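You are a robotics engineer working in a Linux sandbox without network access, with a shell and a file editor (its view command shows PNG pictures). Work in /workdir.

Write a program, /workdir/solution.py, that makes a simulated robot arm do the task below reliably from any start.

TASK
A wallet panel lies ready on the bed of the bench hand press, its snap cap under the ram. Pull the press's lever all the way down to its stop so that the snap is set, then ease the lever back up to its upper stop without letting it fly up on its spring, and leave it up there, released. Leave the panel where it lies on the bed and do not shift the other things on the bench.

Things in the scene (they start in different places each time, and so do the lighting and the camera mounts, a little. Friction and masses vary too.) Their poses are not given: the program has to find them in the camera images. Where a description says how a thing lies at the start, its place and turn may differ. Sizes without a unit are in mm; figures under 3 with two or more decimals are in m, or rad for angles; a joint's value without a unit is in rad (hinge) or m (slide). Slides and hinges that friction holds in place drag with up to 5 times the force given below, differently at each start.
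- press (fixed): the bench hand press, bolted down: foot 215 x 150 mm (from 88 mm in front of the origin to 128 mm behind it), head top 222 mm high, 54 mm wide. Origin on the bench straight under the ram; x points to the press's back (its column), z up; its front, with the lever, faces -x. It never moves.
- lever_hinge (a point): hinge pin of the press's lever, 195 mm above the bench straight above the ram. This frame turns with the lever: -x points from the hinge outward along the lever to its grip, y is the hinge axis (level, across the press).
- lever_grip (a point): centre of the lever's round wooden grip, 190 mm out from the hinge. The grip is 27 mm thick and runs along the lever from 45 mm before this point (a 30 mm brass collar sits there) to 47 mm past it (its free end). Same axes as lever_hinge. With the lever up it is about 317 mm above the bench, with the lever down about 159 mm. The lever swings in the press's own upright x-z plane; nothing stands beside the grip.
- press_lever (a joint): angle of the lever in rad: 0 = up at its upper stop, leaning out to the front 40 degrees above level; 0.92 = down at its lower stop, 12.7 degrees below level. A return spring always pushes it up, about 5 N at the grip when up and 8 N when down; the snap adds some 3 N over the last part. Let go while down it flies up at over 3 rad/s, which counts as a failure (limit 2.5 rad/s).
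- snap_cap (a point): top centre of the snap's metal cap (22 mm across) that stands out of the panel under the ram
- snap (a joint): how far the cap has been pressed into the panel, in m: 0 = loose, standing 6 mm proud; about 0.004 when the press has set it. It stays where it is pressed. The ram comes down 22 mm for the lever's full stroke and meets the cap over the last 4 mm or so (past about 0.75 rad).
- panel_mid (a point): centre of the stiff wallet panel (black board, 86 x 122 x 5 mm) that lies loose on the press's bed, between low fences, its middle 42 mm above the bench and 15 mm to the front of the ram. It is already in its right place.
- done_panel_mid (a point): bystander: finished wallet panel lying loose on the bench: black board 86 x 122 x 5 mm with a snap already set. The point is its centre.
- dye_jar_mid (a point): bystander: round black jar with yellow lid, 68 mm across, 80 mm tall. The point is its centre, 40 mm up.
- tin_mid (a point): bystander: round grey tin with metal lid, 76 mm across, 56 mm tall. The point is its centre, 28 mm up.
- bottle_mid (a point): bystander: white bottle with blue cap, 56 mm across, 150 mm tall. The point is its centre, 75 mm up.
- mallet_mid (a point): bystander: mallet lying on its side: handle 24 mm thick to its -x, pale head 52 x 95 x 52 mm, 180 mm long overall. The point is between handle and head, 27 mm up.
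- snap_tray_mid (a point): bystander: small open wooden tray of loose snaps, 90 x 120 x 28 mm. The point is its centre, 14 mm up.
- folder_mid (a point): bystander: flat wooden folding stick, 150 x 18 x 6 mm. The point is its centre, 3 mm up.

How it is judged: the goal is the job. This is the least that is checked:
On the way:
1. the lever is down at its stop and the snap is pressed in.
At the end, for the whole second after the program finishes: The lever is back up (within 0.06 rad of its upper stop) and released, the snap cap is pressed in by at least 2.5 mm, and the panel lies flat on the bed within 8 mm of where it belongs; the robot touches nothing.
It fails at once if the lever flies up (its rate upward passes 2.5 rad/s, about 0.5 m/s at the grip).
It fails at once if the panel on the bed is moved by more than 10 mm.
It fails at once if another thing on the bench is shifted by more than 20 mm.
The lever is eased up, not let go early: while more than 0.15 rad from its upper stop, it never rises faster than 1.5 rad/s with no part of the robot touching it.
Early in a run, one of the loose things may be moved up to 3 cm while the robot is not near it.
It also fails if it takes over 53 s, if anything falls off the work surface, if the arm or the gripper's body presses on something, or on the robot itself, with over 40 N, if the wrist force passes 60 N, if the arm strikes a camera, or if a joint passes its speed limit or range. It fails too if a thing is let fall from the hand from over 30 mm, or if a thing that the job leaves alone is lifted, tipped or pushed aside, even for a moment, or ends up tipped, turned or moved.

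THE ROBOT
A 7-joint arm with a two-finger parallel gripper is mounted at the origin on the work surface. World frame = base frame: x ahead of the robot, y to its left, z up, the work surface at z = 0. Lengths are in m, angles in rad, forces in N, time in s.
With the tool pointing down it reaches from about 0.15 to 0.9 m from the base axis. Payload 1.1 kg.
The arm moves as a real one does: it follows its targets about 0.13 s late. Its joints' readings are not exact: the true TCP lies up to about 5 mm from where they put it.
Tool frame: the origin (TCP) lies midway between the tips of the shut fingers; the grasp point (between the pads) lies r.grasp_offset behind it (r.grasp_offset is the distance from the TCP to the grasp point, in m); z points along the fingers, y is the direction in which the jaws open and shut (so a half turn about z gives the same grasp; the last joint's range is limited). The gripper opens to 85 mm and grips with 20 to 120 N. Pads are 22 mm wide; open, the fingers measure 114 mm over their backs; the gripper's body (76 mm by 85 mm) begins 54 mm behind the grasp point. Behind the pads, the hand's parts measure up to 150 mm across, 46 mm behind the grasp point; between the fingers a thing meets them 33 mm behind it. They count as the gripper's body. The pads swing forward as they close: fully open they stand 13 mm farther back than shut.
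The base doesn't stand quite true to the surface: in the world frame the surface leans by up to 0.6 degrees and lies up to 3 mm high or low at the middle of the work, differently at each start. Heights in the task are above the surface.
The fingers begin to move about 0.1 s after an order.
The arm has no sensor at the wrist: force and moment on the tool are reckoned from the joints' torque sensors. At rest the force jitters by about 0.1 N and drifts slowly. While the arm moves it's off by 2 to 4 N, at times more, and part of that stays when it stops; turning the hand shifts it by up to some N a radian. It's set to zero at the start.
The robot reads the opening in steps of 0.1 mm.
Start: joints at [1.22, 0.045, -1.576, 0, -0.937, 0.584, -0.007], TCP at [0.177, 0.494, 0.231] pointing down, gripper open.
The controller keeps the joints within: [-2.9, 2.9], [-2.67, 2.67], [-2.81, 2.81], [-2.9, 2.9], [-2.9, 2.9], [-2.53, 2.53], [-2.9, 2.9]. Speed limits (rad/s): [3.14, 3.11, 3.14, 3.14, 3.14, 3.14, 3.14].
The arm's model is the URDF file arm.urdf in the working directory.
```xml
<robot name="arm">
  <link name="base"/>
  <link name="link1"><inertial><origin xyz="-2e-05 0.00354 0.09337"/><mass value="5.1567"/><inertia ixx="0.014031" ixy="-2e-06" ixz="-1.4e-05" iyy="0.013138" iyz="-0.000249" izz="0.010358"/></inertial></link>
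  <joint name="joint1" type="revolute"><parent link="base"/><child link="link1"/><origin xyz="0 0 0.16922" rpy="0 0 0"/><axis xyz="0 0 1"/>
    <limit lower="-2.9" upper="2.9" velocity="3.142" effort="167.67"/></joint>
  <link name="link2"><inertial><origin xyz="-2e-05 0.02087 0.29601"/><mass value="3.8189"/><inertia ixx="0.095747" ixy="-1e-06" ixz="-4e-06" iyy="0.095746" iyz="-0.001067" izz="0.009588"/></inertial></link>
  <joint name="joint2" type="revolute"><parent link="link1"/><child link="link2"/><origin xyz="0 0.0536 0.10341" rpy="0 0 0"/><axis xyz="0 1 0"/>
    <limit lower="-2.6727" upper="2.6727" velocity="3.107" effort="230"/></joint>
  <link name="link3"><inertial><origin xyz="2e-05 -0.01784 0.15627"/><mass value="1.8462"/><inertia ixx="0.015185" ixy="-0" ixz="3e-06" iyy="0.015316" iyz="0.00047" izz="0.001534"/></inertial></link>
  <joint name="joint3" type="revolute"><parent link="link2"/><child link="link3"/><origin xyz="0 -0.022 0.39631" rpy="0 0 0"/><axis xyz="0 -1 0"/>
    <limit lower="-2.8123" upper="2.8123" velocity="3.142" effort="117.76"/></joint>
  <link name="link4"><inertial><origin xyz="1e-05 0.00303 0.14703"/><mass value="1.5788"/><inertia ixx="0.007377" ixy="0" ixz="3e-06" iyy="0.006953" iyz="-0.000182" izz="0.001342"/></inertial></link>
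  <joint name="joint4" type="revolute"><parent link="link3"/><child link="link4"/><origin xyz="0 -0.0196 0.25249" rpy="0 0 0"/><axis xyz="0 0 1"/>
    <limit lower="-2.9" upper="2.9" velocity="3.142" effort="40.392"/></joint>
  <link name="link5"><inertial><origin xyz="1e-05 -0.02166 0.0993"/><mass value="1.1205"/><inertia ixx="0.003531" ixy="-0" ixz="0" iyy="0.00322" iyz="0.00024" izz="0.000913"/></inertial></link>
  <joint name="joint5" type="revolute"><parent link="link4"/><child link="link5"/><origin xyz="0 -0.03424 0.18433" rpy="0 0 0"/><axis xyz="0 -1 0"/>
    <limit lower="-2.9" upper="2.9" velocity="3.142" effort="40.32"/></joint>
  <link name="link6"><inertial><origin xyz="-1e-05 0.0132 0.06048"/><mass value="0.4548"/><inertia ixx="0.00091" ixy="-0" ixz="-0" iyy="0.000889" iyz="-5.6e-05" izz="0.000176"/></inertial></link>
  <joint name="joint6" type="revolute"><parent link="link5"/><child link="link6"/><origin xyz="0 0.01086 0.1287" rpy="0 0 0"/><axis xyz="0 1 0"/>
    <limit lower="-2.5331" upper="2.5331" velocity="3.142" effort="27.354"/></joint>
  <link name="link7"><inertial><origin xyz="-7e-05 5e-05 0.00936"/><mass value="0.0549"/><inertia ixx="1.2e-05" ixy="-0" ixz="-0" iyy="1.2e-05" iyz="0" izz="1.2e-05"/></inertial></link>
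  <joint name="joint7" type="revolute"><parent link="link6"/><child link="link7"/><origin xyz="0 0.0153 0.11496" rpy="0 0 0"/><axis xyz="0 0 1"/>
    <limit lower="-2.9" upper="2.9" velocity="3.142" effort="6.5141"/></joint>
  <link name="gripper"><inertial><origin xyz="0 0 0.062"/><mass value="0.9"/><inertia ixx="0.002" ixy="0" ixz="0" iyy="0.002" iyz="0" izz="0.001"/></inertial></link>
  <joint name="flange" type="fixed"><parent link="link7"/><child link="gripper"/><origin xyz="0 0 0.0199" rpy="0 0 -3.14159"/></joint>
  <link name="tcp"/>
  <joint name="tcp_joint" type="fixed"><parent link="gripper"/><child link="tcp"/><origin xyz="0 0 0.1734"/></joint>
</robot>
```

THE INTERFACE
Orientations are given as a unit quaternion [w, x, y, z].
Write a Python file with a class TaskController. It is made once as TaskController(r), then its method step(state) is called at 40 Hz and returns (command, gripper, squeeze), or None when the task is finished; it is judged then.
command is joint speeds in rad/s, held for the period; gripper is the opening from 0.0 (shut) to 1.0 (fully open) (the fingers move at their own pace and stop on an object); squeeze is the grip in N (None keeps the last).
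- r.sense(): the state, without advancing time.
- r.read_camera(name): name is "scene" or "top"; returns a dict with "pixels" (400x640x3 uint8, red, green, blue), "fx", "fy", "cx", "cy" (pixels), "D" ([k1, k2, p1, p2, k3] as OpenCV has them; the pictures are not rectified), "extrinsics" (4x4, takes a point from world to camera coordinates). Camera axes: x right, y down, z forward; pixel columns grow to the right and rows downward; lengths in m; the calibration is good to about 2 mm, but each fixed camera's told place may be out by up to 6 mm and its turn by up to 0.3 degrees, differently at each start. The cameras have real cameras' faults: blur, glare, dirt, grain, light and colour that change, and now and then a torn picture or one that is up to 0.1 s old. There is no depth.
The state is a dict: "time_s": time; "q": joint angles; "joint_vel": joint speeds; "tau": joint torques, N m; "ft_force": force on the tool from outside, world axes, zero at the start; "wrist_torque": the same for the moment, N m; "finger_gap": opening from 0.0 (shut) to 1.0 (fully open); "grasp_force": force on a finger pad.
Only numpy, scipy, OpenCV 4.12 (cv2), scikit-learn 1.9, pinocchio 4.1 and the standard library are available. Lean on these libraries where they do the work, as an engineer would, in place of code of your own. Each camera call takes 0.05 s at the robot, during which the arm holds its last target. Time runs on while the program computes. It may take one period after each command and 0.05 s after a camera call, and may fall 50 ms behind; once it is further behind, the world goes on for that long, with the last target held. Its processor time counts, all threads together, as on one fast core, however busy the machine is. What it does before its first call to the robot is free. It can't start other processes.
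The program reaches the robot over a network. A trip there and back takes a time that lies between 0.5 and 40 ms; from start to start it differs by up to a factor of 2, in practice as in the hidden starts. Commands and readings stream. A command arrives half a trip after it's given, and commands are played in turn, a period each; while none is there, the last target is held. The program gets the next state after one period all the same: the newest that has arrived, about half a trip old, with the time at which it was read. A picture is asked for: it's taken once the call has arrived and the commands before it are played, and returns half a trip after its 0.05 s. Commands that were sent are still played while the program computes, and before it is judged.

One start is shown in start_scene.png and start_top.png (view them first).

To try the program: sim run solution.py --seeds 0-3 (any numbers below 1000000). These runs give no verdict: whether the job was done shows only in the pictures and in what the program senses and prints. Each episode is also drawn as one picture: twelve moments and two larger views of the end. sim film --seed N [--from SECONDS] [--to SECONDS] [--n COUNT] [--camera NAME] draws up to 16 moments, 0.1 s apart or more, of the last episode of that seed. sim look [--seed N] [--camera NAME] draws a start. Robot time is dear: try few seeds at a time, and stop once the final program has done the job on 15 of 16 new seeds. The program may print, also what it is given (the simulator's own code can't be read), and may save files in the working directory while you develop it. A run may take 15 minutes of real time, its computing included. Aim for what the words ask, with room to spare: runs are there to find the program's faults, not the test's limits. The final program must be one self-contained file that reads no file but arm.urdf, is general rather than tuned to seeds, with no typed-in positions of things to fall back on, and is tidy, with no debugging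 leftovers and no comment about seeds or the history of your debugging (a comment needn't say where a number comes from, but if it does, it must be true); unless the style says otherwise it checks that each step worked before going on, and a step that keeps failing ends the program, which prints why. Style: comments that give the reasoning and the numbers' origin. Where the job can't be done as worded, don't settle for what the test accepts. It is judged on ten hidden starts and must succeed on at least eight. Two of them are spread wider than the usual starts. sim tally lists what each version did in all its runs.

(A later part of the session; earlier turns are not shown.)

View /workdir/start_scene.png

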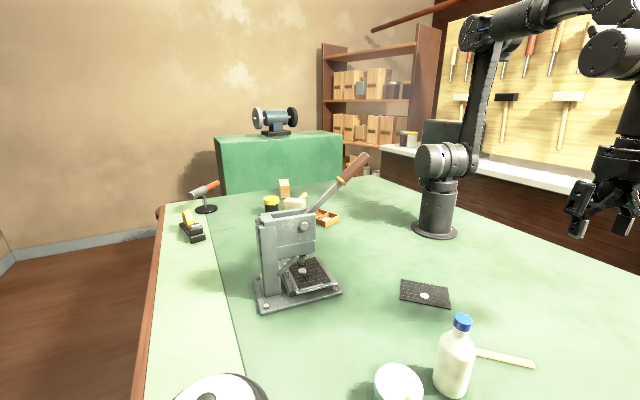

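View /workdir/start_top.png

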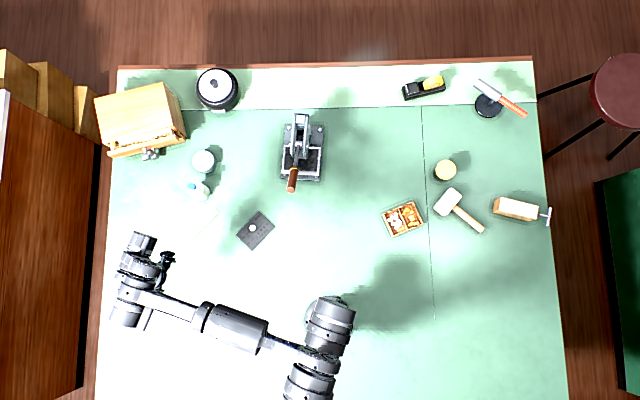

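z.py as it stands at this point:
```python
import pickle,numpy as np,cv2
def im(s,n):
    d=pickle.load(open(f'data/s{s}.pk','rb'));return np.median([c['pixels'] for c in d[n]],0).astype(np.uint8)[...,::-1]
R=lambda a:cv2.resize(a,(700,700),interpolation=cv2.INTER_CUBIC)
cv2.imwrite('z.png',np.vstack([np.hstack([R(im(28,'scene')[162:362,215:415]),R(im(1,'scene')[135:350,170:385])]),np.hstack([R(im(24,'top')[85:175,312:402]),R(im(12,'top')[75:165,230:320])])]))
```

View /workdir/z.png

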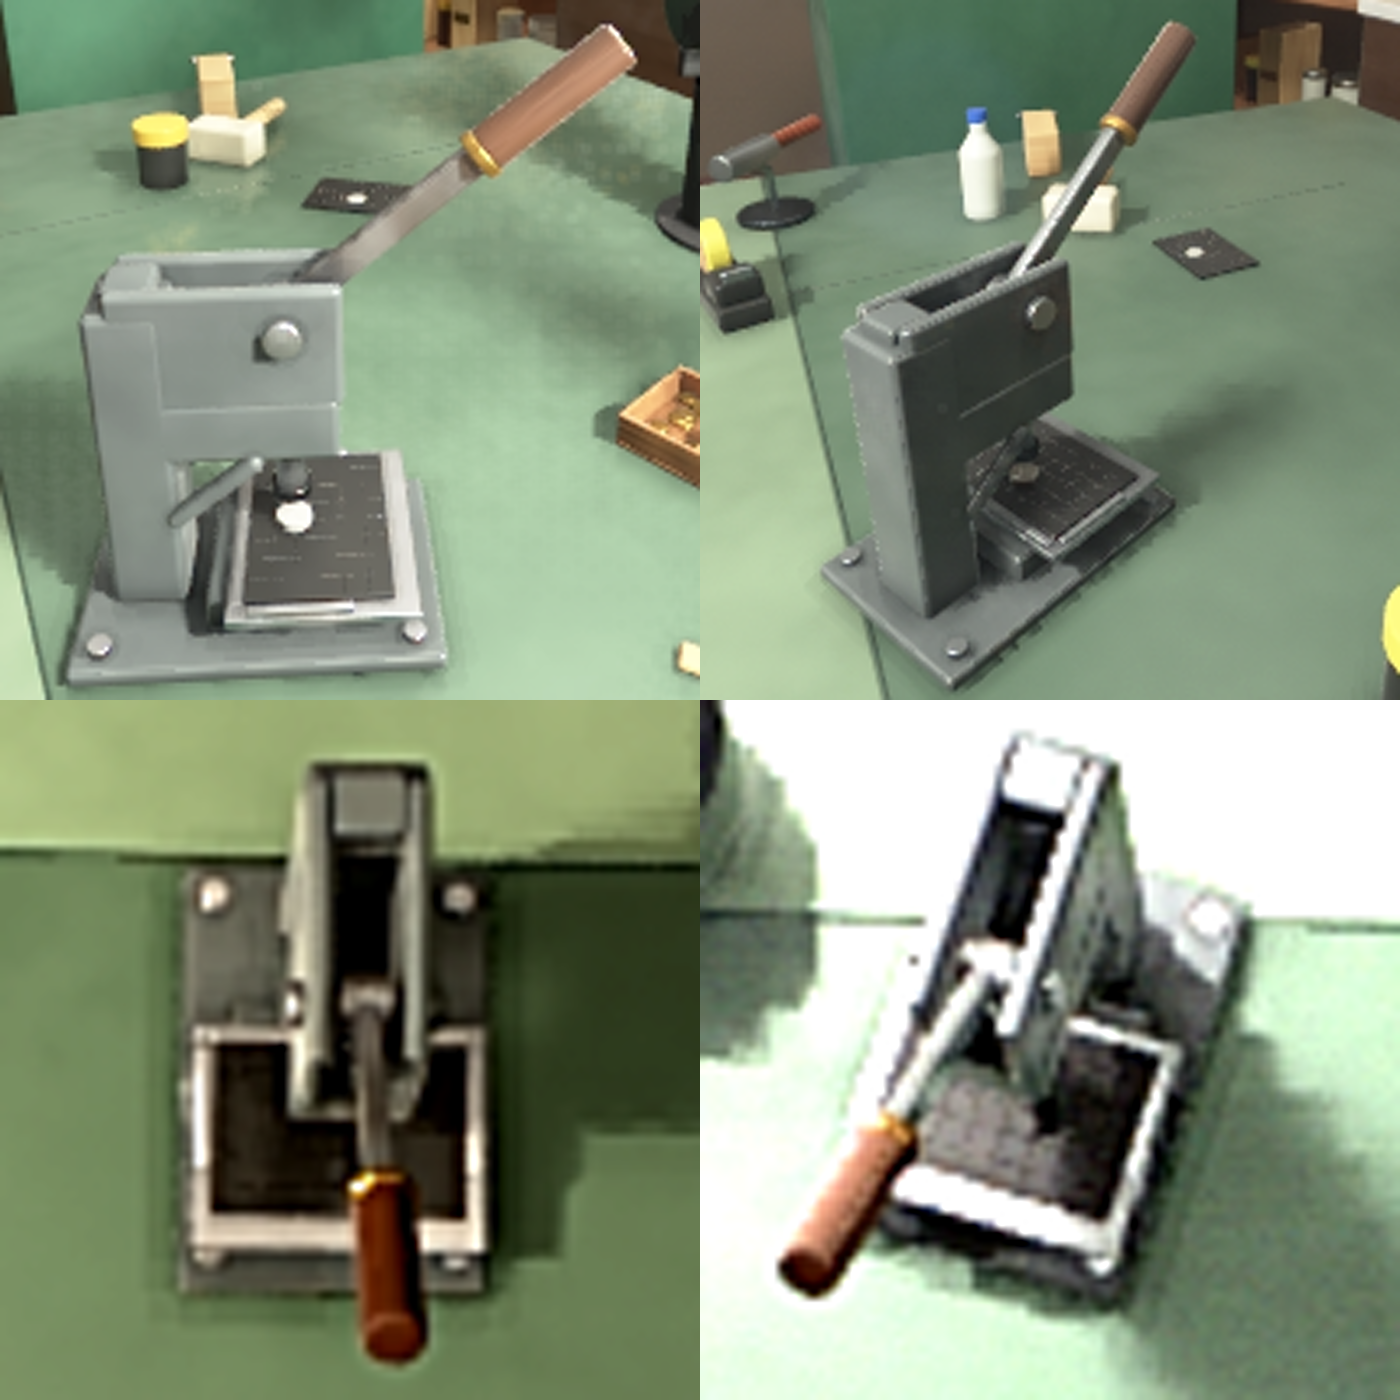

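```bash
cd /workdir; cat > geo.py <<'E'
import pickle,numpy as np,cv2
from scipy.optimize import least_squares
from scipy.spatial.transform import Rotation as Ro
np.set_printoptions(precision=1,suppress=True)
c=pickle.load(open('data/s28.pk','rb'))['scene'][0];E=c['extrinsics'];K=np.array([[c['fx'],0,c['cx']],[0,c['fy'],c['cy']],[0,0,1]])
px=lambda u,v:np.array([(u+.5)/3.5-.5+215,(v+.5)/3.5-.5+162])
a=np.radians(40);L=lambda r:[-r*np.cos(a),0,.195+r*np.sin(a)]
P=np.array([L(.237),L(.145),[0,0,.0505],[.028,.061,.0445],[-.058,.061,.0445],[-.058,-.061,.0445],[.128,.075,0],[-.088,.075,0]])
U=np.array([px(*p) for p in[(622,44),(481,153),(294,515),(243,603),(396,598),(381,455),(68,686),(445,667)]])
def f(p):
    W=Ro.from_euler('z',p[3]).apply(P)+p[:3]
    return (cv2.projectPoints(W,cv2.Rodrigues(E[:3,:3])[0],E[:3,3],K,c['D'])[0][:,0]-U).ravel()
s=least_squares(f,[.6,.1,0,0]);print(s.x*1000,s.fun);R=Ro.from_euler('z',s.x[3]).as_matrix()
o=R.T@(np.linalg.inv(E)[:3,3]-s.x[:3])
def bp(n,u,v,ax,val):
    d=R.T@E[:3,:3].T@np.r_[cv2.undistortPoints(px(u,v)[None,None],K,c['D'])[0,0],1];print(n,1000*(o+d*(val-o[ax])/d[ax]))
for n,u,v in[('head top front',342,286),('top back',103,290),('front mid',342,402),('front bot',338,456),('col in',168,462),('col top back',82,320),('col top fr',155,322),('col bot back',120,600),('col bot fr',185,598),('pin',281,340)]:bp(n,u,v,1,.027)
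for n,u,v in[('bed',224,621),('bed',423,616),('bed',400,452)]:bp(n,u,v,2,.0395)
for n,u,v in[('foot top',68,672),('foot top',446,655)]:bp(n,u,v,1,.075)
for n,u,v in[('bar',400,203),('bar',416,228)]:bp(n,u,v,1,0)
E
python3 geo.py
```

```text
[ 628.4  235.7   -2.5 -427.7] [-0.3  0.4  0.6  0.4  0.  -0.6 -0.3 -0.5 -0.7 -1.   0.1 -0.8 -0.3  0.8
  0.8  1.1]
head top front [-33.   27.  225.7]
top back [ 93.2  27.  227.9]
front mid [-31.5  27.  151.7]
front bot [-28.4  27.  114.7]
col in [ 68.6  27.  115. ]
col top back [106.3  27.  210.1]
col top fr [ 67.7  27.  207.4]
col bot back [106.3  27.   13.7]
col bot fr [67.  27.  13.1]
pin [  0.9  27.  193.5]
bed [37.6 69.5 39.5]
bed [-73.7  72.2  39.5]
bed [-71.3 -66.6  39.5]
foot top [125.9  75.   12.7]
foot top [-86.7  75.   12.4]
bar [-66.1   0.  260.8]
bar [-75.    0.  245.3]
```

```bash
cd /workdir; cat > vis.py <<'E'
import itertools

import cv2
import numpy as np
import pinocchio as pin
from scipy.ndimage import map_coordinates
from scipy.optimize import least_squares
from scipy.spatial.transform import Rotation

# ---------------------------------------------------------------- the press
# From the task's description (m, rad; press frame).
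HINGE = np.array([0.0, 0.0, 0.195])
LEVER_RISE = np.radians(40.0)
STROKE = 0.92
GRIP_OUT = 0.190
GRIP_FROM, GRIP_TO, GRIP_RADIUS = 0.145, 0.237, 0.0135
# Boxes as (low corner, high corner). The foot's outline, the head's top and
# width and the panel are from the description; the rest of the boxes, and the
# lever's bar, were measured in a picture of the scene camera.
BOXES = 1e-3 * np.array([
    [[-88, -75, 0], [128, 75, 12]],        # foot
    [[67, -27, 12], [106, 27, 208]],       # column
    [[-31, -27, 115], [94, 27, 222]],      # head
    [[-73, -70, 39], [37, 70, 39.5]],      # top of the bed
    [[-58, -61, 44], [28, 61, 44.5]],      # top of the panel
])
BAR_FROM, BAR_RADIUS = 0.055, 0.008


def unit(v):
    return v / np.linalg.norm(v, axis=-1, keepdims=True)


def turn_z(angle):
    return Rotation.from_rotvec([0.0, 0.0, angle]).as_matrix()


def lever_axes(angle):
    """Press-frame unit vectors: out along the lever, along its hinge, and down its stroke."""
    c, s = np.cos(LEVER_RISE - angle), np.sin(LEVER_RISE - angle)
    return np.array([[-c, 0.0, s], [0.0, 1.0, 0.0], [-s, 0.0, -c]])


# ------------------------------------------------------------------- vision
def body_edges():
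    """The boxes' edges as (start, end); of a thin plate only the top ones."""
    edges = []
    for box in BOXES:
        thin = box[1, 2] - box[0, 2] < 0.002
        corners = [c for c in itertools.product((0, 1), repeat=3) if c[2] or not thin]
        for a, b in itertools.combinations(corners, 2):
            if np.count_nonzero(np.subtract(a, b)) == 1:
                edges.append((box[a, (0, 1, 2)], box[b, (0, 1, 2)]))
    return edges


BODY_EDGES = body_edges()


def lever_edges(eye, angle):
    """Outline of the bar and the grip as seen from `eye` (press frame)."""
    out = lever_axes(angle)[0]
    side = unit(np.cross(out, eye - HINGE))
    edges = [(HINGE + a * out + r * side, HINGE + b * out + r * side)
             for a, b, radius in ((BAR_FROM, GRIP_FROM, BAR_RADIUS), (GRIP_FROM, GRIP_TO, GRIP_RADIUS))
             for r in (-radius, radius)]
    return edges + [(HINGE + a * out - GRIP_RADIUS * side, HINGE + a * out + GRIP_RADIUS * side)
                    for a in (GRIP_FROM, GRIP_TO)]


def visible_samples(edges, eye, spacing):
    """Points on `edges` that no box hides from `eye`, and the edges' directions there."""
    a, b = np.array(edges).transpose(1, 0, 2)
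    counts = np.maximum(1, np.round(np.linalg.norm(b - a, axis=1) / spacing)).astype(int)
    share = np.concatenate([(np.arange(n) + 0.5) / n for n in counts])[:, None]
    along = np.repeat(b - a, counts, axis=0)
    points = np.repeat(a, counts, axis=0) + share * along
    # Ray-box test; the boxes are shrunk a hair so that none hides its own near edges.
    shrunk = BOXES + np.array([1e-4, -1e-4])[:, None]
    hits = (shrunk[:, :, None] - points) / (eye - points + 1e-12)
    enter, leave = hits.min(1).max(-1), hits.max(1).min(-1)
    seen = ~(leave > np.maximum(enter, 0.0)).any(0)
    return points[seen], unit(along[seen])


class View:
    """One camera's rectified picture, kept as edge strength per edge direction.

    Edges outlast the changes of light and colour that would defeat colour
    thresholds. A pose is (x, y, z, yaw) of the press frame in the world.
    """
    BINS = 12

    def __init__(self, frames):
        first = frames[0]
        self.K = np.array([[first["fx"], 0, first["cx"]], [0, first["fy"], first["cy"]], [0, 0, 1.0]])
        extrinsics = np.asarray(first["extrinsics"])
        self.R, self.t = extrinsics[:3, :3], extrinsics[:3, 3]
        # Dropping each pixel's extremes removes a torn frame; the mean of the rest calms the grain.
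        stack = np.array([f["pixels"] for f in frames], np.float32)
        image = (stack.sum(0) - stack.min(0) - stack.max(0)) / (len(frames) - 2)
        image = cv2.GaussianBlur(cv2.undistort(image, self.K, np.asarray(first["D"])), (0, 0), 0.7)
        gx, gy = (cv2.Sobel(image, cv2.CV_32F, *d, scale=0.125) for d in ((1, 0), (0, 1)))
        xx, xy, yy = (np.einsum("ijk,ijk->ij", a, b) for a, b in ((gx, gx), (gx, gy), (gy, gy)))
        size = np.sqrt(xx + yy)
        # Judged against the neighbourhood, an edge counts about alike in glare and in shade.
        scale = size + cv2.GaussianBlur(size, (0, 0), 8) + 1.0
        across = np.array([np.sqrt(np.abs(c * c * xx + 2 * c * s * xy + s * s * yy)) for c, s in
                           (np.float32([np.cos(a), np.sin(a)]) for a in np.arange(self.BINS) * np.pi / self.BINS)])
        # Change across the edge less change along it: grain and clutter average out to zero.
        self.strength = (across - np.roll(across, self.BINS // 2, axis=0)) / scale

    def project(self, points, slip=None):
        """Pixels of world points. `slip` is a small (shift, turn) of the camera from its told pose."""
        p = points @ self.R.T + self.t
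        if slip is not None:
            p = p + slip[:3] + np.cross(slip[3:], p)
        return p[..., :2] / p[..., 2:] * np.diag(self.K)[:2] + self.K[:2, 2]

    def outline(self, pose, spacing, angle=0.0, body=True):
        """Visible edge points (press frame), their normals in the picture and direction bins."""
        turn = turn_z(pose[3])
        eye = (-self.R.T @ self.t - pose[:3]) @ turn
        points, along = visible_samples(lever_edges(eye, angle) + (BODY_EDGES if body else []), eye, spacing)
        d = unit(self.project(place(points + 1e-3 * along, pose)) - self.project(place(points, pose)))
        normals = np.c_[-d[:, 1], d[:, 0]]
        bins = np.round(np.arctan2(normals[:, 1], normals[:, 0]) * self.BINS / np.pi).astype(int) % self.BINS
        return points, normals, bins

    def nearest_edges(self, pixels, normals, bins, reach):
        """Offset along each normal of the strongest edge within `reach` pixels, and its strength."""
        offsets = np.arange(-reach, reach + 0.01, 0.25)
        at = pixels[:, None] + offsets[:, None] * normals[:, None]
        layer = np.broadcast_to(bins[:, None], at.shape[:2])
        profile = map_coordinates(self.strength, [layer, at[..., 1], at[..., 0]], order=1)
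        best = (profile * (1 - 0.3 * (offsets / reach) ** 2)).argmax(1)
        return offsets[best], profile[np.arange(len(best)), best].clip(0)


def place(points, pose):
    return points @ turn_z(pose[3]).T + pose[:3]


def search_press(views):
    """The best few poses on a grid over the bench ahead of the arm, the press's front toward the arm."""
    cell, step = 0.18, 0.012    # a step is 3 to 6 pixels, so the edges are spread to match
    spread = [np.array([cv2.GaussianBlur(layer, (0, 0), 1.5) for layer in v.strength]) for v in views]
    ticks = np.arange(-cell / 2 + step / 2, cell / 2, step)
    shifts = np.array([(x, y, 0.0) for x in ticks for y in ticks])
    found = []
    for x, y, yaw in itertools.product(np.arange(0.42, 0.8, cell), np.arange(-0.36, 0.4, cell),
                                       np.radians(np.arange(-72, 73, 6))):
        # Which edges show, and their directions, hardly change within a cell.
        pose = np.array([x, y, 0.0, yaw])
        score = 0.0
        for view, maps in zip(views, spread):
            points, _, bins = view.outline(pose, 0.02)
            u, v = np.round(view.project(place(points, pose) + shifts[:, None])).astype(int).transpose(2, 0, 1)
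            score = score + maps[bins, v.clip(0, maps.shape[1] - 1), u.clip(0, maps.shape[2] - 1)].mean(1)
        found.append((score.max(), pose + np.r_[shifts[score.argmax()], 0.0]))
    return [pose for _, pose in sorted(found, key=lambda f: -f[0])[:5]]


def refine_press(views, pose):
    """Fit the model's edges to both pictures; returns the pose, the cameras' slips and a score per view.

    The cameras' told poses and the bench's height are fitted too, with spreads of
    half their stated limits (6 mm, 0.3 degrees), so the views' disagreement is
    shared out fairly and does not turn up as an error in yaw.
    """
    slip_spread = np.tile(np.repeat([0.003, np.radians(0.15)], 3), len(views))
    height_spread, pixel_spread = 0.002, 1.5
    x = np.r_[pose, np.zeros(len(slip_spread))]

    def misfit(x):
        rows = [x[4:] / slip_spread, [x[2] / height_spread]]
        for view, slip, (points, normals, goal, weight) in zip(views, x[4:].reshape(-1, 6), matches):
            rows.append(weight * ((view.project(place(points, x), slip) * normals).sum(1) - goal) / pixel_spread)
        return np.concatenate(rows)

    for reach in (4.0, 3.0, 2.0, 2.0, 1.5, 1.5, 1.0):
        matches, scores = [], []
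        for view, slip in zip(views, x[4:].reshape(-1, 6)):
            points, normals, bins = view.outline(x, 0.007)
            pixels = view.project(place(points, x), slip)
            offset, strength = view.nearest_edges(pixels, normals, bins, reach)
            matches.append((points, normals, (pixels * normals).sum(1) + offset, 2 * strength))
            scores.append(strength.mean())
        x = least_squares(misfit, x, method="lm", xtol=1e-4, ftol=1e-3).x
    return x[:4], x[4:].reshape(-1, 6), np.array(scores)
E
cat > tv.py <<'E'
import os;os.environ['OMP_NUM_THREADS']=os.environ['OPENBLAS_NUM_THREADS']='1'
import pickle,time,sys
from vis import *
np.set_printoptions(precision=3,suppress=True,linewidth=200)
T=[];poses=[]
for s in range(40):
    d=pickle.load(open(f'data/s{s}.pk','rb'));t=time.process_time()
    V=[View(d[n]) for n in('scene','top')];t1=time.process_time()
    C=search_press(V);t2=time.process_time()
    F=sorted([refine_press(V,c) for c in C],key=lambda f:-f[2].sum());p,sl,sc=F[0];t3=time.process_time()
    one=[max([refine_press([v],c) for c in search_press([v])],key=lambda f:f[2].sum())[0]-p for v in V]
    bad=refine_press(V,p+[0,-.25*np.sign(p[1]),0,0])[2]
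    print(s,p,sc,'bad',bad,'2nd',((F[1][0]-p)*1e3).round(),'single',*[(o*1e3).round() for o in one],'t %.1f %.1f %.1f'%(t1-t,t2-t1,t3-t2));poses.append(p)
    for n,v,l in zip(('scene','top'),V,sl):
        px=v.project(place(v.outline(p,.007)[0],p),l);c=(px.min(0)+px.max(0))/2;k=190/np.ptp(px,axis=0).max()
        im=cv2.undistort(d[n][0]['pixels'][...,::-1].copy(),v.K,d[n][0]['D'])
        im=cv2.warpAffine(im,np.c_[np.eye(2)*k,100-k*c],(200,200),flags=cv2.INTER_CUBIC)
        for u in ((px-c)*k+100).round().astype(int): im[u[1],u[0]]=(255,0,255)
        T.append(im)
np.save('poses.npy',poses)
for j in (0,1):cv2.imwrite(f'fit{j}.png',np.vstack([np.hstack(T[i:i+8]) for i in range(40*j,40*j+40,8)]))
E
python3 tv.py
```

View /workdir/fit0.png

```text
0 [ 0.657  0.005  0.001 -0.434] [0.396 0.389] bad [0.145 0.1  ] 2nd [-0. -1. -0. -2.] single [-1.  1. -0.  6.] [ 4. -4. -2. -2.] t 0.1 1.5 0.3
1 [ 0.662  0.122 -0.003  0.38 ] [0.421 0.394] bad [0.143 0.1  ] 2nd [ 9.  2. -0. 34.] single [ 7. -6.  0. 36.] [-4.  4.  3. 48.] t 0.1 1.5 0.3
2 [ 0.694 -0.109 -0.    -0.359] [0.392 0.433] bad [0.141 0.111] 2nd [-0. -0. -0.  3.] single [-1.  7. -0. -5.] [  5. -11.   0.  -0.] t 0.1 1.4 0.3
3 [ 0.612 -0.042 -0.001  0.077] [0.422 0.457] bad [0.125 0.14 ] 2nd [0. 0. 0. 4.] single [ -2.  -6.  -1. -35.] [  2.  -8.   1. -27.] t 0.0 1.5 0.3
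4 [ 0.681 -0.069  0.002 -0.381] [0.406 0.414] bad [0.12  0.105] 2nd [ 0. -0.  0.  2.] single [  2.   1.   0. -11.] [-6. -7. -2. -4.] t 0.0 1.4 0.3
5 [ 0.661  0.188 -0.    -0.189] [0.43  0.357] bad [0.175 0.136] 2nd [-1. -4. -1. 31.] single [2. 2. 0. 2.] [-5. -4. -0. -3.] t 0.0 1.4 0.3
6 [ 0.616  0.008 -0.    -0.087] [0.425 0.39 ] bad [0.163 0.131] 2nd [-0. -1. -0.  3.] single [ 0. -4. -1.  9.] [-3.  1.  0. -1.] t 0.0 1.4 0.3
7 [ 0.691  0.153  0.001 -0.244] [0.425 0.404] bad [0.211 0.14 ] 2nd [ 0.  1.  0. -8.] single [-0.  3.  0. -3.] [-0. -7. -1.  2.] t 0.0 1.3 0.3
8 [ 0.627  0.185 -0.002  0.259] [0.447 0.451] bad [0.136 0.122] 2nd [-0. -2.  0. 15.] single [ -1.  -2.   0. -31.] [-4.  2.  2. 23.] t 0.1 1.4 0.3
9 [ 0.633 -0.053 -0.     0.271] [0.389 0.311] bad [0.071 0.012] 2nd [0. 0. 0. 7.] single [ -0.   1.  -1. -14.] [  5. -13.  -0. -64.] t 0.0 1.5 0.3
10 [ 0.706 -0.121  0.001 -0.308] [0.39  0.441] bad [0.106 0.104] 2nd [-0. -3. -0.  3.] single [ 2.  8.  0. -9.] [ -3. -11.  -1.  -3.] t 0.0 1.4 0.4
11 [ 0.621  0.047 -0.001 -0.421] [0.422 0.332] bad [0.154 0.146] 2nd [0. 0. 0. 3.] single [3. 3. 1. 6.] [-7. -3.  0.  1.] t 0.0 1.5 0.4
12 [ 0.696  0.181 -0.001 -0.31 ] [0.456 0.392] bad [0.23  0.096] 2nd [ 0. -0. -0.  9.] single [-0. -2. -0.  8.] [-1.  3.  1. -9.] t 0.0 1.4 0.3
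13 [ 0.618  0.162  0.    -0.209] [0.462 0.372] bad [0.16  0.142] 2nd [-0. -0.  0. -5.] single [-1.  3.  0.  4.] [ 4. -5.  0. -7.] t 0.0 1.4 0.3
14 [ 0.639 -0.146 -0.     0.333] [0.38  0.385] bad [0.114 0.125] 2nd [ 0.  0. -0. -1.] single [ 2. -3. -0. 13.] [-4.  1.  0.  2.] t 0.0 1.4 0.3
15 [ 0.65  0.01 -0.   -0.41] [0.414 0.387] bad [0.183 0.095] 2nd [-0.  0.  0. -2.] single [ 2. -2. -1. 12.] [-3. -6.  0. -0.] t 0.0 1.4 0.3
16 [ 0.561  0.086 -0.001 -0.123] [0.331 0.397] bad [0.167 0.111] 2nd [ -0.   0.   0. -18.] single [  1.   4.   0. -16.] [ -6. -11.   1. -19.] t 0.0 1.4 0.3
17 [ 0.593 -0.165  0.    -0.107] [0.411 0.412] bad [0.104 0.126] 2nd [ 6.  0.  1. -6.] single [ 3. -2.  0. 15.] [-4.  2. -1.  2.] t 0.0 1.4 0.3
18 [ 0.59  -0.028 -0.001 -0.375] [0.404 0.387] bad [0.107 0.005] 2nd [-0.  0.  0.  0.] single [ -2.  -2.   1. -14.] [4. 2. 1. 6.] t 0.0 1.4 0.3
19 [ 0.551  0.169  0.    -0.385] [0.436 0.384] bad [0.119 0.147] 2nd [-0. -0.  0. -2.] single [-1. -1. -1.  5.] [ 1.  0. -0. -1.] t 0.0 1.5 0.3
20 [ 0.627  0.005 -0.    -0.003] [0.432 0.437] bad [0.15  0.134] 2nd [-0.  1.  0. -1.] single [ -1.  -1.   0. -21.] [4. 5. 0. 9.] t 0.0 1.4 0.3
21 [ 0.72   0.019  0.001 -0.377] [0.369 0.401] bad [0.158 0.132] 2nd [-0.  1.  0. -4.] single [-2. -1.  0. 18.] [ 4.  1. -1. -2.] t 0.0 1.3 0.3
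22 [ 0.587 -0.066 -0.002  0.149] [0.415 0.408] bad [0.14  0.146] 2nd [-1. -1. -0.  4.] single [-1. -4. -0. 14.] [ 1.  3.  1. -0.] t 0.0 1.3 0.3
23 [ 0.659 -0.041 -0.001 -0.336] [0.398 0.422] bad [0.072 0.099] 2nd [-0.  6.  1.  1.] single [ -2.   2.   0. -18.] [ 8. -3.  1.  8.] t 0.0 1.3 0.3
24 [ 0.653 -0.092  0.002  0.019] [0.415 0.433] bad [0.138 0.099] 2nd [ 3. -1. -0. -4.] single [  5.   6.   0. -18.] [-6. -8. -2. -1.] t 0.0 1.4 0.3
25 [ 0.645 -0.27   0.001 -0.124] [0.377 0.383] bad [0.137 0.132] 2nd [ 0. -1. -0.  3.] single [ 4.  5. -0. -8.] [-4. -1. -0.  7.] t 0.0 1.4 0.3
26 [ 0.614 -0.039 -0.002  0.171] [0.389 0.413] bad [0.11  0.145] 2nd [ 7. 15.  0. 27.] single [ 8. 15.  1. 38.] [-9. 15.  2. 31.] t 0.0 1.3 0.3
27 [ 0.615 -0.156 -0.    -0.146] [0.419 0.426] bad [0.125 0.147] 2nd [-1. -6. -0.  2.] single [ -3.  -3.  -0. -24.] [ 7. -2. -0.  6.] t 0.0 1.4 0.3
28 [ 0.631  0.239 -0.    -0.399] [0.462 0.376] bad [0.16  0.148] 2nd [ -0.  -1.  -0. -12.] single [ -1.   0.   0. -24.] [ -1.   2.   0. -11.] t 0.0 1.4 0.3
29 [ 0.716  0.014 -0.    -0.213] [0.421 0.411] bad [0.187 0.091] 2nd [ 0.  1.  0. -4.] single [ 2.  2.  0. -3.] [-5.  2. -0.  1.] t 0.0 1.4 0.3
30 [ 0.601 -0.099  0.     0.079] [0.414 0.389] bad [0.11  0.145] 2nd [ 0. -6. -0. 27.] single [ -4.  -1.  -0. -20.] [-12.  -4.  -1.   7.] t 0.0 1.4 0.3
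31 [ 0.658 -0.128  0.003 -0.015] [0.375 0.429] bad [0.15  0.115] 2nd [ 1. -6. -1. 21.] single [ -8. -13.  -2.  40.] [  3. -10.  -2.  -7.] t 0.0 1.3 0.3
32 [ 0.574  0.035 -0.    -0.128] [0.42  0.426] bad [0.175 0.124] 2nd [1. 1. 0. 2.] single [ -1. -10.   0.  29.] [ 2.  9. -0.  4.] t 0.0 1.4 0.3
33 [ 0.673  0.061 -0.    -0.226] [0.424 0.413] bad [0.161 0.138] 2nd [ 0.  0. -0.  2.] single [ 0.  2.  0. 18.] [ 1. -4. -0. -6.] t 0.0 1.3 0.3
34 [ 0.636  0.053 -0.001  0.141] [0.416 0.408] bad [0.175 0.083] 2nd [0. 0. 0. 0.] single [ 0. -1.  0. -4.] [-1.  4.  1.  3.] t 0.0 1.3 0.3
35 [ 0.671 -0.105  0.001  0.407] [0.424 0.377] bad [0.117 0.115] 2nd [ 0. -0. -0. -3.] single [ 1.  1.  0. -8.] [-4.  1. -1.  6.] t 0.0 1.3 0.3
36 [ 0.621  0.012 -0.001 -0.073] [0.426 0.418] bad [0.162 0.145] 2nd [-0. -0.  0. -0.] single [ 3. 15.  2. -4.] [1. 5. 1. 8.] t 0.0 1.3 0.3
37 [ 0.583  0.033 -0.     0.172] [0.402 0.401] bad [0.119 0.131] 2nd [ -4. -10.  -2. -26.] single [ 1.  2. -0. 19.] [ -0. -13.   0. -36.] t 0.0 1.3 0.3
38 [ 0.566 -0.152  0.002  0.119] [0.398 0.392] bad [0.119 0.184] 2nd [-1. -2. -0. -5.] single [-1. -3.  0. -4.] [ 0.  1. -2. -0.] t 0.0 1.3 0.3
39 [ 0.585  0.129 -0.    -0.161] [0.417 0.388] bad [0.142 0.151] 2nd [  3.   4.   0. -33.] single [ 1.  5.  1. -1.] [-2. -8. -0. -3.] t 0.0 1.3 0.3
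```

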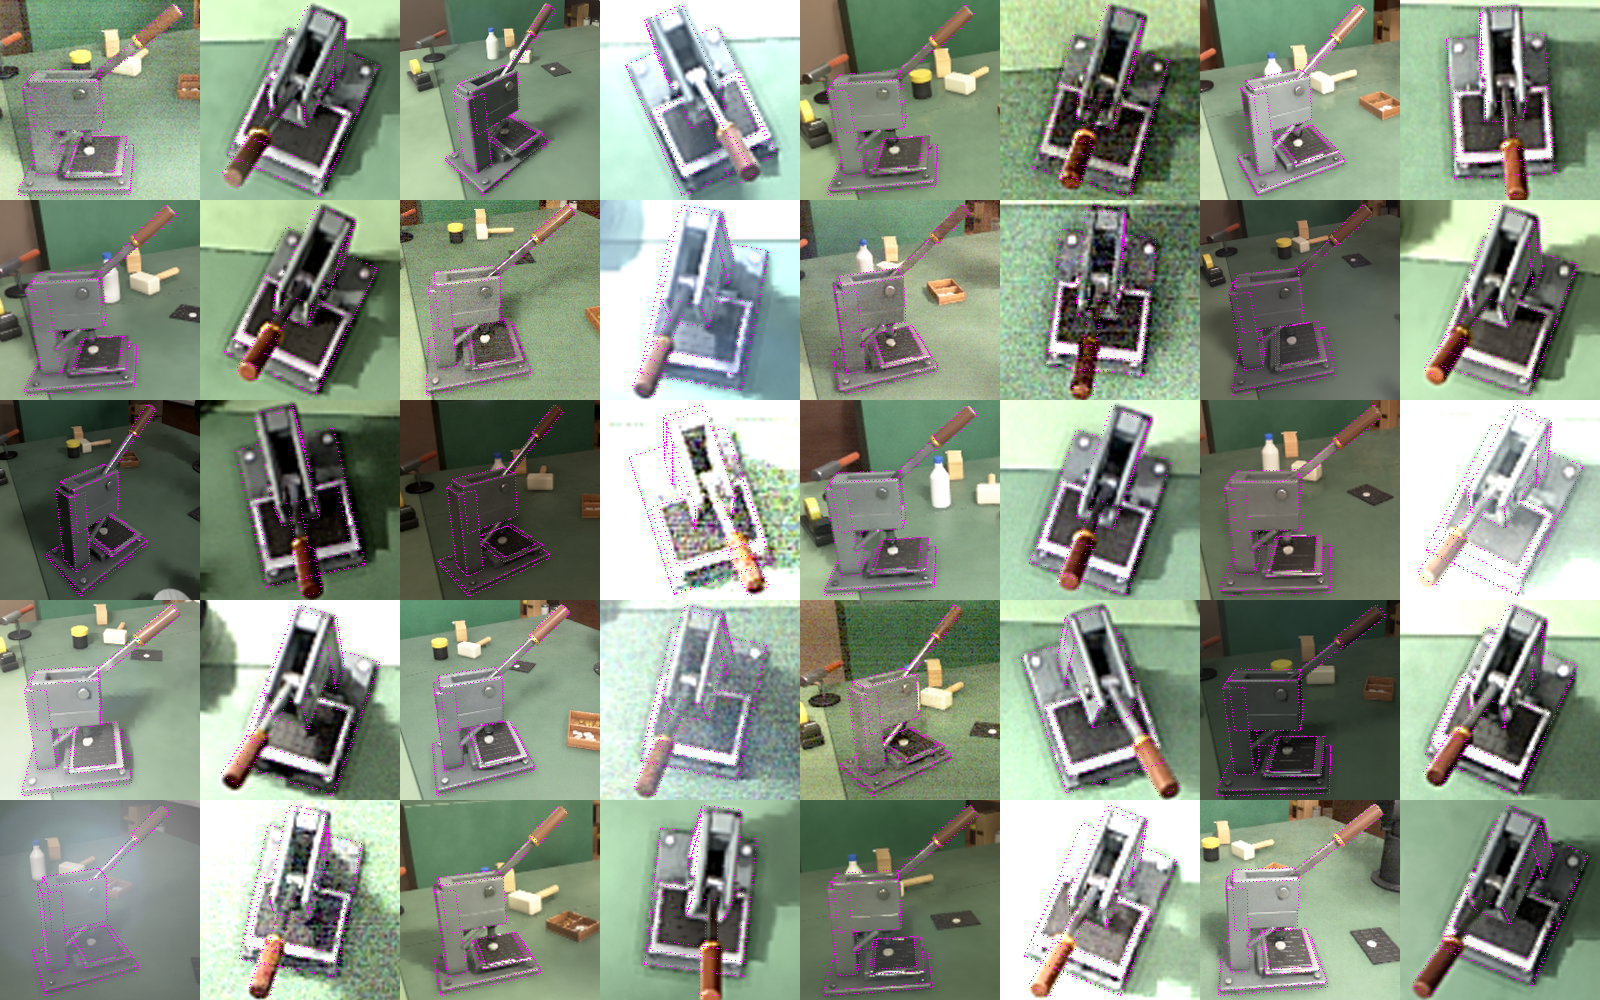

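```bash
cd /workdir; python3 - <<'E'
t=open('vis.py').read()
a=t.index('    def nearest_edges');b=t.index('def place(')
t=t[:a]+'''    def profiles(self, pixels, normals, bins, offsets):
        """Edge strength at `offsets` pixels along each point's normal."""
        at = pixels[:, None] + offsets[:, None] * normals[:, None]
        layer = np.broadcast_to(bins[:, None], at.shape[:2])
        return map_coordinates(self.strength, [layer, at[..., 1], at[..., 0]], order=1, output=float)


'''+t[b:]
a=t.index('    slip_spread =')
t=t[:a]+'''    spread = np.r_[0.01, 0.01, 0.002, 0.05, np.tile(np.repeat([0.003, np.radians(0.15)], 3), len(views))]
    held = np.r_[0, 0, 1, 0, np.ones(6 * len(views))]    # x, y and yaw are free; their spreads only scale them
    offsets = np.linspace(-8, 8, 65)
    pitch = offsets[1] - offsets[0]
    x = np.r_[pose, np.zeros(6 * len(views))]

    def pixels(x, i, points):
        return views[i].project(place(points, x), x[4 + 6 * i:10 + 6 * i])

    def cost(move):
        at = [np.arange(len(profile)), (jacobian @ move - offsets[0]) / pitch]
        strength, slope = (map_coordinates(p, at, order=1, mode="nearest") for p in (profile, slopes))
        stray = held * (x / spread + move)
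        return 0.5 * stray @ stray - strength.sum(), stray - slope @ jacobian

    # Coarse to fine, so that the fit does not lodge on a neighbouring edge.
    for blur in (2.0, 1.2, 0.6, 0.3):
        per_view, rows = [], []
        for i, view in enumerate(views):
            points, normals, bins = view.outline(x, 0.007)
            here = pixels(x, i, points)
            per_view.append(view.profiles(here, normals, bins, offsets))
            rows.append(np.array([((pixels(x + d, i, points) - here) * normals).sum(1) for d in np.diag(spread)]).T)
        profile = gaussian_filter1d(np.vstack(per_view), blur / pitch, axis=1)
        slopes, jacobian = np.gradient(profile, pitch, axis=1), np.vstack(rows)
        x = x + spread * minimize(cost, np.zeros(len(x)), jac=True, method="L-BFGS-B", options={"maxiter": 30}).x
    return x[:4], x[4:].reshape(-1, 6), np.array([p[:, len(offsets) // 2].mean() for p in per_view])
'''
t=t.replace('import map_coordinates','import gaussian_filter1d, map_coordinates').replace('import least_squares','import minimize')
open('vis.py','w').write(t)
E
python3 tv.py
```

View /workdir/fit1.png

```text
0 [ 0.657  0.008  0.002 -0.428] [0.311 0.269] bad [ 0.023 -0.02 ] 2nd [ 0. -2. -0. -2.] single [-1. -1. -0. -1.] [ 4. -2. -1. -2.] t 0.1 1.8 0.3
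1 [ 0.666  0.122 -0.001  0.42 ] [0.364 0.302] bad [ 0.068 -0.007] 2nd [-0. -0.  0. -0.] single [ 3. -2. -0. -5.] [-9.  4.  2.  7.] t 0.1 1.6 0.3
2 [ 0.694 -0.108 -0.    -0.346] [0.306 0.294] bad [0.021 0.018] 2nd [-0. -0. -0.  3.] single [-2.  5. -0. -5.] [ 7. -8.  1. -2.] t 0.1 1.7 0.3
3 [ 0.614 -0.032  0.     0.084] [0.338 0.357] bad [0.006 0.036] 2nd [-0.  0.  0. -0.] single [  0.   1.  -0. -16.] [-2. -3.  0.  2.] t 0.1 1.8 0.3
4 [ 0.68  -0.072  0.001 -0.377] [0.326 0.29 ] bad [0.04 0.02] 2nd [-0.  0.  0. -1.] single [ 2.  3.  0. 23.] [ -5.  -3.  -1. -10.] t 0.1 1.8 0.3
5 [ 0.661  0.19   0.001 -0.194] [0.354 0.229] bad [0.033 0.012] 2nd [0. 0. 0. 2.] single [ 2.  2.  0. 10.] [-6. -3. -1. -6.] t 0.1 1.7 0.3
6 [ 0.616  0.007 -0.    -0.088] [0.327 0.265] bad [0.056 0.001] 2nd [-0.  0.  0.  0.] single [ 2. -0. -0.  6.] [-4. -1.  0. -3.] t 0.1 1.8 0.3
7 [ 0.691  0.155  0.001 -0.239] [0.347 0.278] bad [0.088 0.027] 2nd [ 0. -0.  0. -0.] single [-0.  2. -0. -7.] [ 2. -4. -1.  7.] t 0.1 1.8 0.3
8 [ 0.628  0.187 -0.001  0.268] [0.366 0.341] bad [0.051 0.007] 2nd [-0. -0. -0.  0.] single [  1.   1.  -0. -18.] [-5. -2.  1. 11.] t 0.1 1.8 0.3
9 [ 0.634 -0.053 -0.001  0.245] [0.292 0.215] bad [0.031 0.016] 2nd [-0. -0. -0. -1.] single [-0.  5.  0.  9.] [  2.  -8.   1. -14.] t 0.1 1.7 0.3
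10 [ 0.706 -0.119  0.001 -0.296] [0.317 0.31 ] bad [-0.002  0.003] 2nd [ 0. -0.  0. -0.] single [ 2.  5. -0. -9.] [-2. -7. -1. -2.] t 0.1 1.5 0.3
11 [ 0.622  0.048 -0.001 -0.413] [0.348 0.182] bad [0.069 0.052] 2nd [-0. -0. -0.  1.] single [2. 2. 0. 7.] [-12.  -3.   1. -27.] t 0.1 1.5 0.2
12 [ 0.696  0.183  0.    -0.311] [0.379 0.253] bad [ 0.068 -0.011] 2nd [-0.  0. -0.  1.] single [-0.  0. -0.  3.] [ 0. -1. -0. -3.] t 0.1 1.7 0.2
13 [ 0.619  0.166  0.001 -0.209] [0.376 0.247] bad [0.019 0.019] 2nd [ 0.  0. -0. -2.] single [-2.  0. -0.  2.] [ 3. -4. -1. -1.] t 0.1 1.6 0.2
14 [ 0.639 -0.147 -0.     0.324] [0.288 0.257] bad [0.001 0.027] 2nd [-0. -1.  0.  1.] single [ 2.  2. -0. -3.] [-3. -2.  1.  4.] t 0.1 1.6 0.2
15 [ 0.651  0.011 -0.001 -0.411] [0.333 0.245] bad [ 0.072 -0.031] 2nd [0. 0. 0. 1.] single [ 1.  2.  0. -3.] [-4. -2.  1.  5.] t 0.0 1.5 0.2
16 [ 0.56   0.083 -0.001 -0.132] [0.236 0.273] bad [0.099 0.003] 2nd [-0.  0.  0. -4.] single [ 3.  9.  1. -9.] [-5. -7.  1. -7.] t 0.1 1.5 0.2
17 [ 0.592 -0.163  0.001 -0.103] [0.316 0.295] bad [0.023 0.037] 2nd [ 0.  0. -0.  0.] single [ 6.  4.  1. -7.] [-10.  -1.  -0.  -1.] t 0.0 1.5 0.2
18 [ 0.594 -0.017  0.    -0.363] [0.298 0.245] bad [0.01  0.007] 2nd [-0.  0.  0. -1.] single [  0.   3.   0. -21.] [-1. -3. -0. 10.] t 0.1 1.5 0.2
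19 [ 0.551  0.171  0.001 -0.384] [0.346 0.268] bad [0.026 0.065] 2nd [-0. -0. -0.  0.] single [-0.  1. -0.  5.] [ 1.  0. -0. -0.] t 0.0 1.5 0.2
20 [0.631 0.02  0.002 0.017] [0.328 0.299] bad [0.041 0.004] 2nd [-0. -0. -0.  1.] single [ 0.  4.  0. -1.] [-0. -5. -1.  2.] t 0.1 1.5 0.2
21 [ 0.719  0.022  0.001 -0.368] [0.294 0.274] bad [0.021 0.026] 2nd [ 0.  0.  0. -1.] single [-2. -3. -1. 10.] [ 5.  2. -1. -4.] t 0.0 1.5 0.2
22 [ 0.588 -0.064 -0.001  0.15 ] [0.329 0.289] bad [0.021 0.077] 2nd [0. 0. 0. 0.] single [-0.  1. -0. 12.] [ 1. -3.  1. -4.] t 0.1 1.5 0.2
23 [ 0.658 -0.039  0.001 -0.345] [0.316 0.282] bad [ 0.071 -0.013] 2nd [-0. -0. -0. -2.] single [-1.  6.  0. -7.] [ 5. -8. -0. -6.] t 0.1 1.6 0.2
24 [ 0.652 -0.096  0.001  0.014] [0.309 0.307] bad [ 0.113 -0.009] 2nd [ 0.  0.  0. -0.] single [ 2.  3.  0. -7.] [-6. -3. -1. -1.] t 0.1 1.6 0.2
25 [ 0.645 -0.27   0.    -0.11 ] [0.294 0.259] bad [ 0.023 -0.007] 2nd [-0. -0.  0. -0.] single [3. 5. 0. 4.] [-6. -7. -0. -9.] t 0.1 1.6 0.2
26 [ 0.617 -0.025 -0.001  0.193] [0.323 0.309] bad [-0.003  0.052] 2nd [ 0. -0. -0. -0.] single [5. 8. 1. 0.] [-12.  -6.   1.   1.] t 0.0 1.6 0.2
27 [ 0.617 -0.15   0.    -0.144] [0.34  0.318] bad [0.028 0.04 ] 2nd [-0. -0.  0.  0.] single [-1.  7.  0.  2.] [ 4. -9. -0. -3.] t 0.1 1.6 0.2
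28 [ 0.63   0.241  0.    -0.419] [0.39  0.259] bad [0.039 0.02 ] 2nd [-0.  0. -0.  1.] single [ 1.  0. -0. -2.] [-1.  0.  0.  8.] t 0.0 1.5 0.2
29 [ 0.716  0.015  0.    -0.216] [0.352 0.289] bad [ 0.064 -0.025] 2nd [0. 1. 0. 4.] single [ 2.  2.  0. -3.] [-5.  2. -0. -0.] t 0.1 1.6 0.2
30 [ 0.595 -0.102  0.     0.079] [0.322 0.302] bad [0.012 0.041] 2nd [ 0.  0. -0.  1.] single [  3.   5.   0. -13.] [-6. -3. -0.  4.] t 0.1 1.6 0.3
31 [ 0.653 -0.131  0.002 -0.017] [0.311 0.306] bad [ 0.062 -0.013] 2nd [0. 0. 0. 1.] single [-3.  3. -0.  1.] [ 7. -3. -2. -2.] t 0.1 1.6 0.3
32 [ 0.576  0.039  0.002 -0.146] [0.324 0.298] bad [0.03  0.017] 2nd [0. 0. 0. 1.] single [ 1.  1.  0. -2.] [ 0.  4. -2.  7.] t 0.0 1.6 0.2
33 [ 0.673  0.062  0.    -0.224] [0.347 0.292] bad [0.038 0.007] 2nd [-0.  0.  0.  1.] single [-0.  1. -0. 17.] [ 1. -3. -0. -6.] t 0.1 1.6 0.2
34 [0.638 0.064 0.    0.148] [0.3   0.299] bad [0.053 0.001] 2nd [ 0. -0. -0. -0.] single [2. 4. 0. 6.] [-6. -7. -0. -8.] t 0.1 1.7 0.3
35 [ 0.671 -0.106  0.001  0.405] [0.338 0.254] bad [ 0.043 -0.025] 2nd [-0. -0. -0.  0.] single [ 1.  1. -0. -9.] [-4. -1. -0.  5.] t 0.1 1.8 0.3
36 [ 0.624  0.023  0.001 -0.067] [0.354 0.339] bad [0.055 0.041] 2nd [-0. -0. -0. -0.] single [  0.   2.  -1. -11.] [-3. -8. -1.  4.] t 0.1 1.8 0.3
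37 [0.583 0.037 0.    0.19 ] [0.309 0.297] bad [0.046 0.062] 2nd [-0. -0. -0. -0.] single [ 2.  3. -0. -6.] [-4. -2.  1.  0.] t 0.1 1.7 0.3
38 [ 0.567 -0.152  0.002  0.116] [0.303 0.273] bad [0.019 0.08 ] 2nd [-0.  0. -0.  4.] single [-1. -3. -0. -3.] [ 1.  3. -2.  3.] t 0.1 1.8 0.3
39 [ 0.585  0.13   0.    -0.163] [0.329 0.275] bad [0.05  0.076] 2nd [0. 0. 0. 1.] single [ 2.  5.  0. -2.] [-3. -6. -0. -4.] t 0.1 1.8 0.3
```

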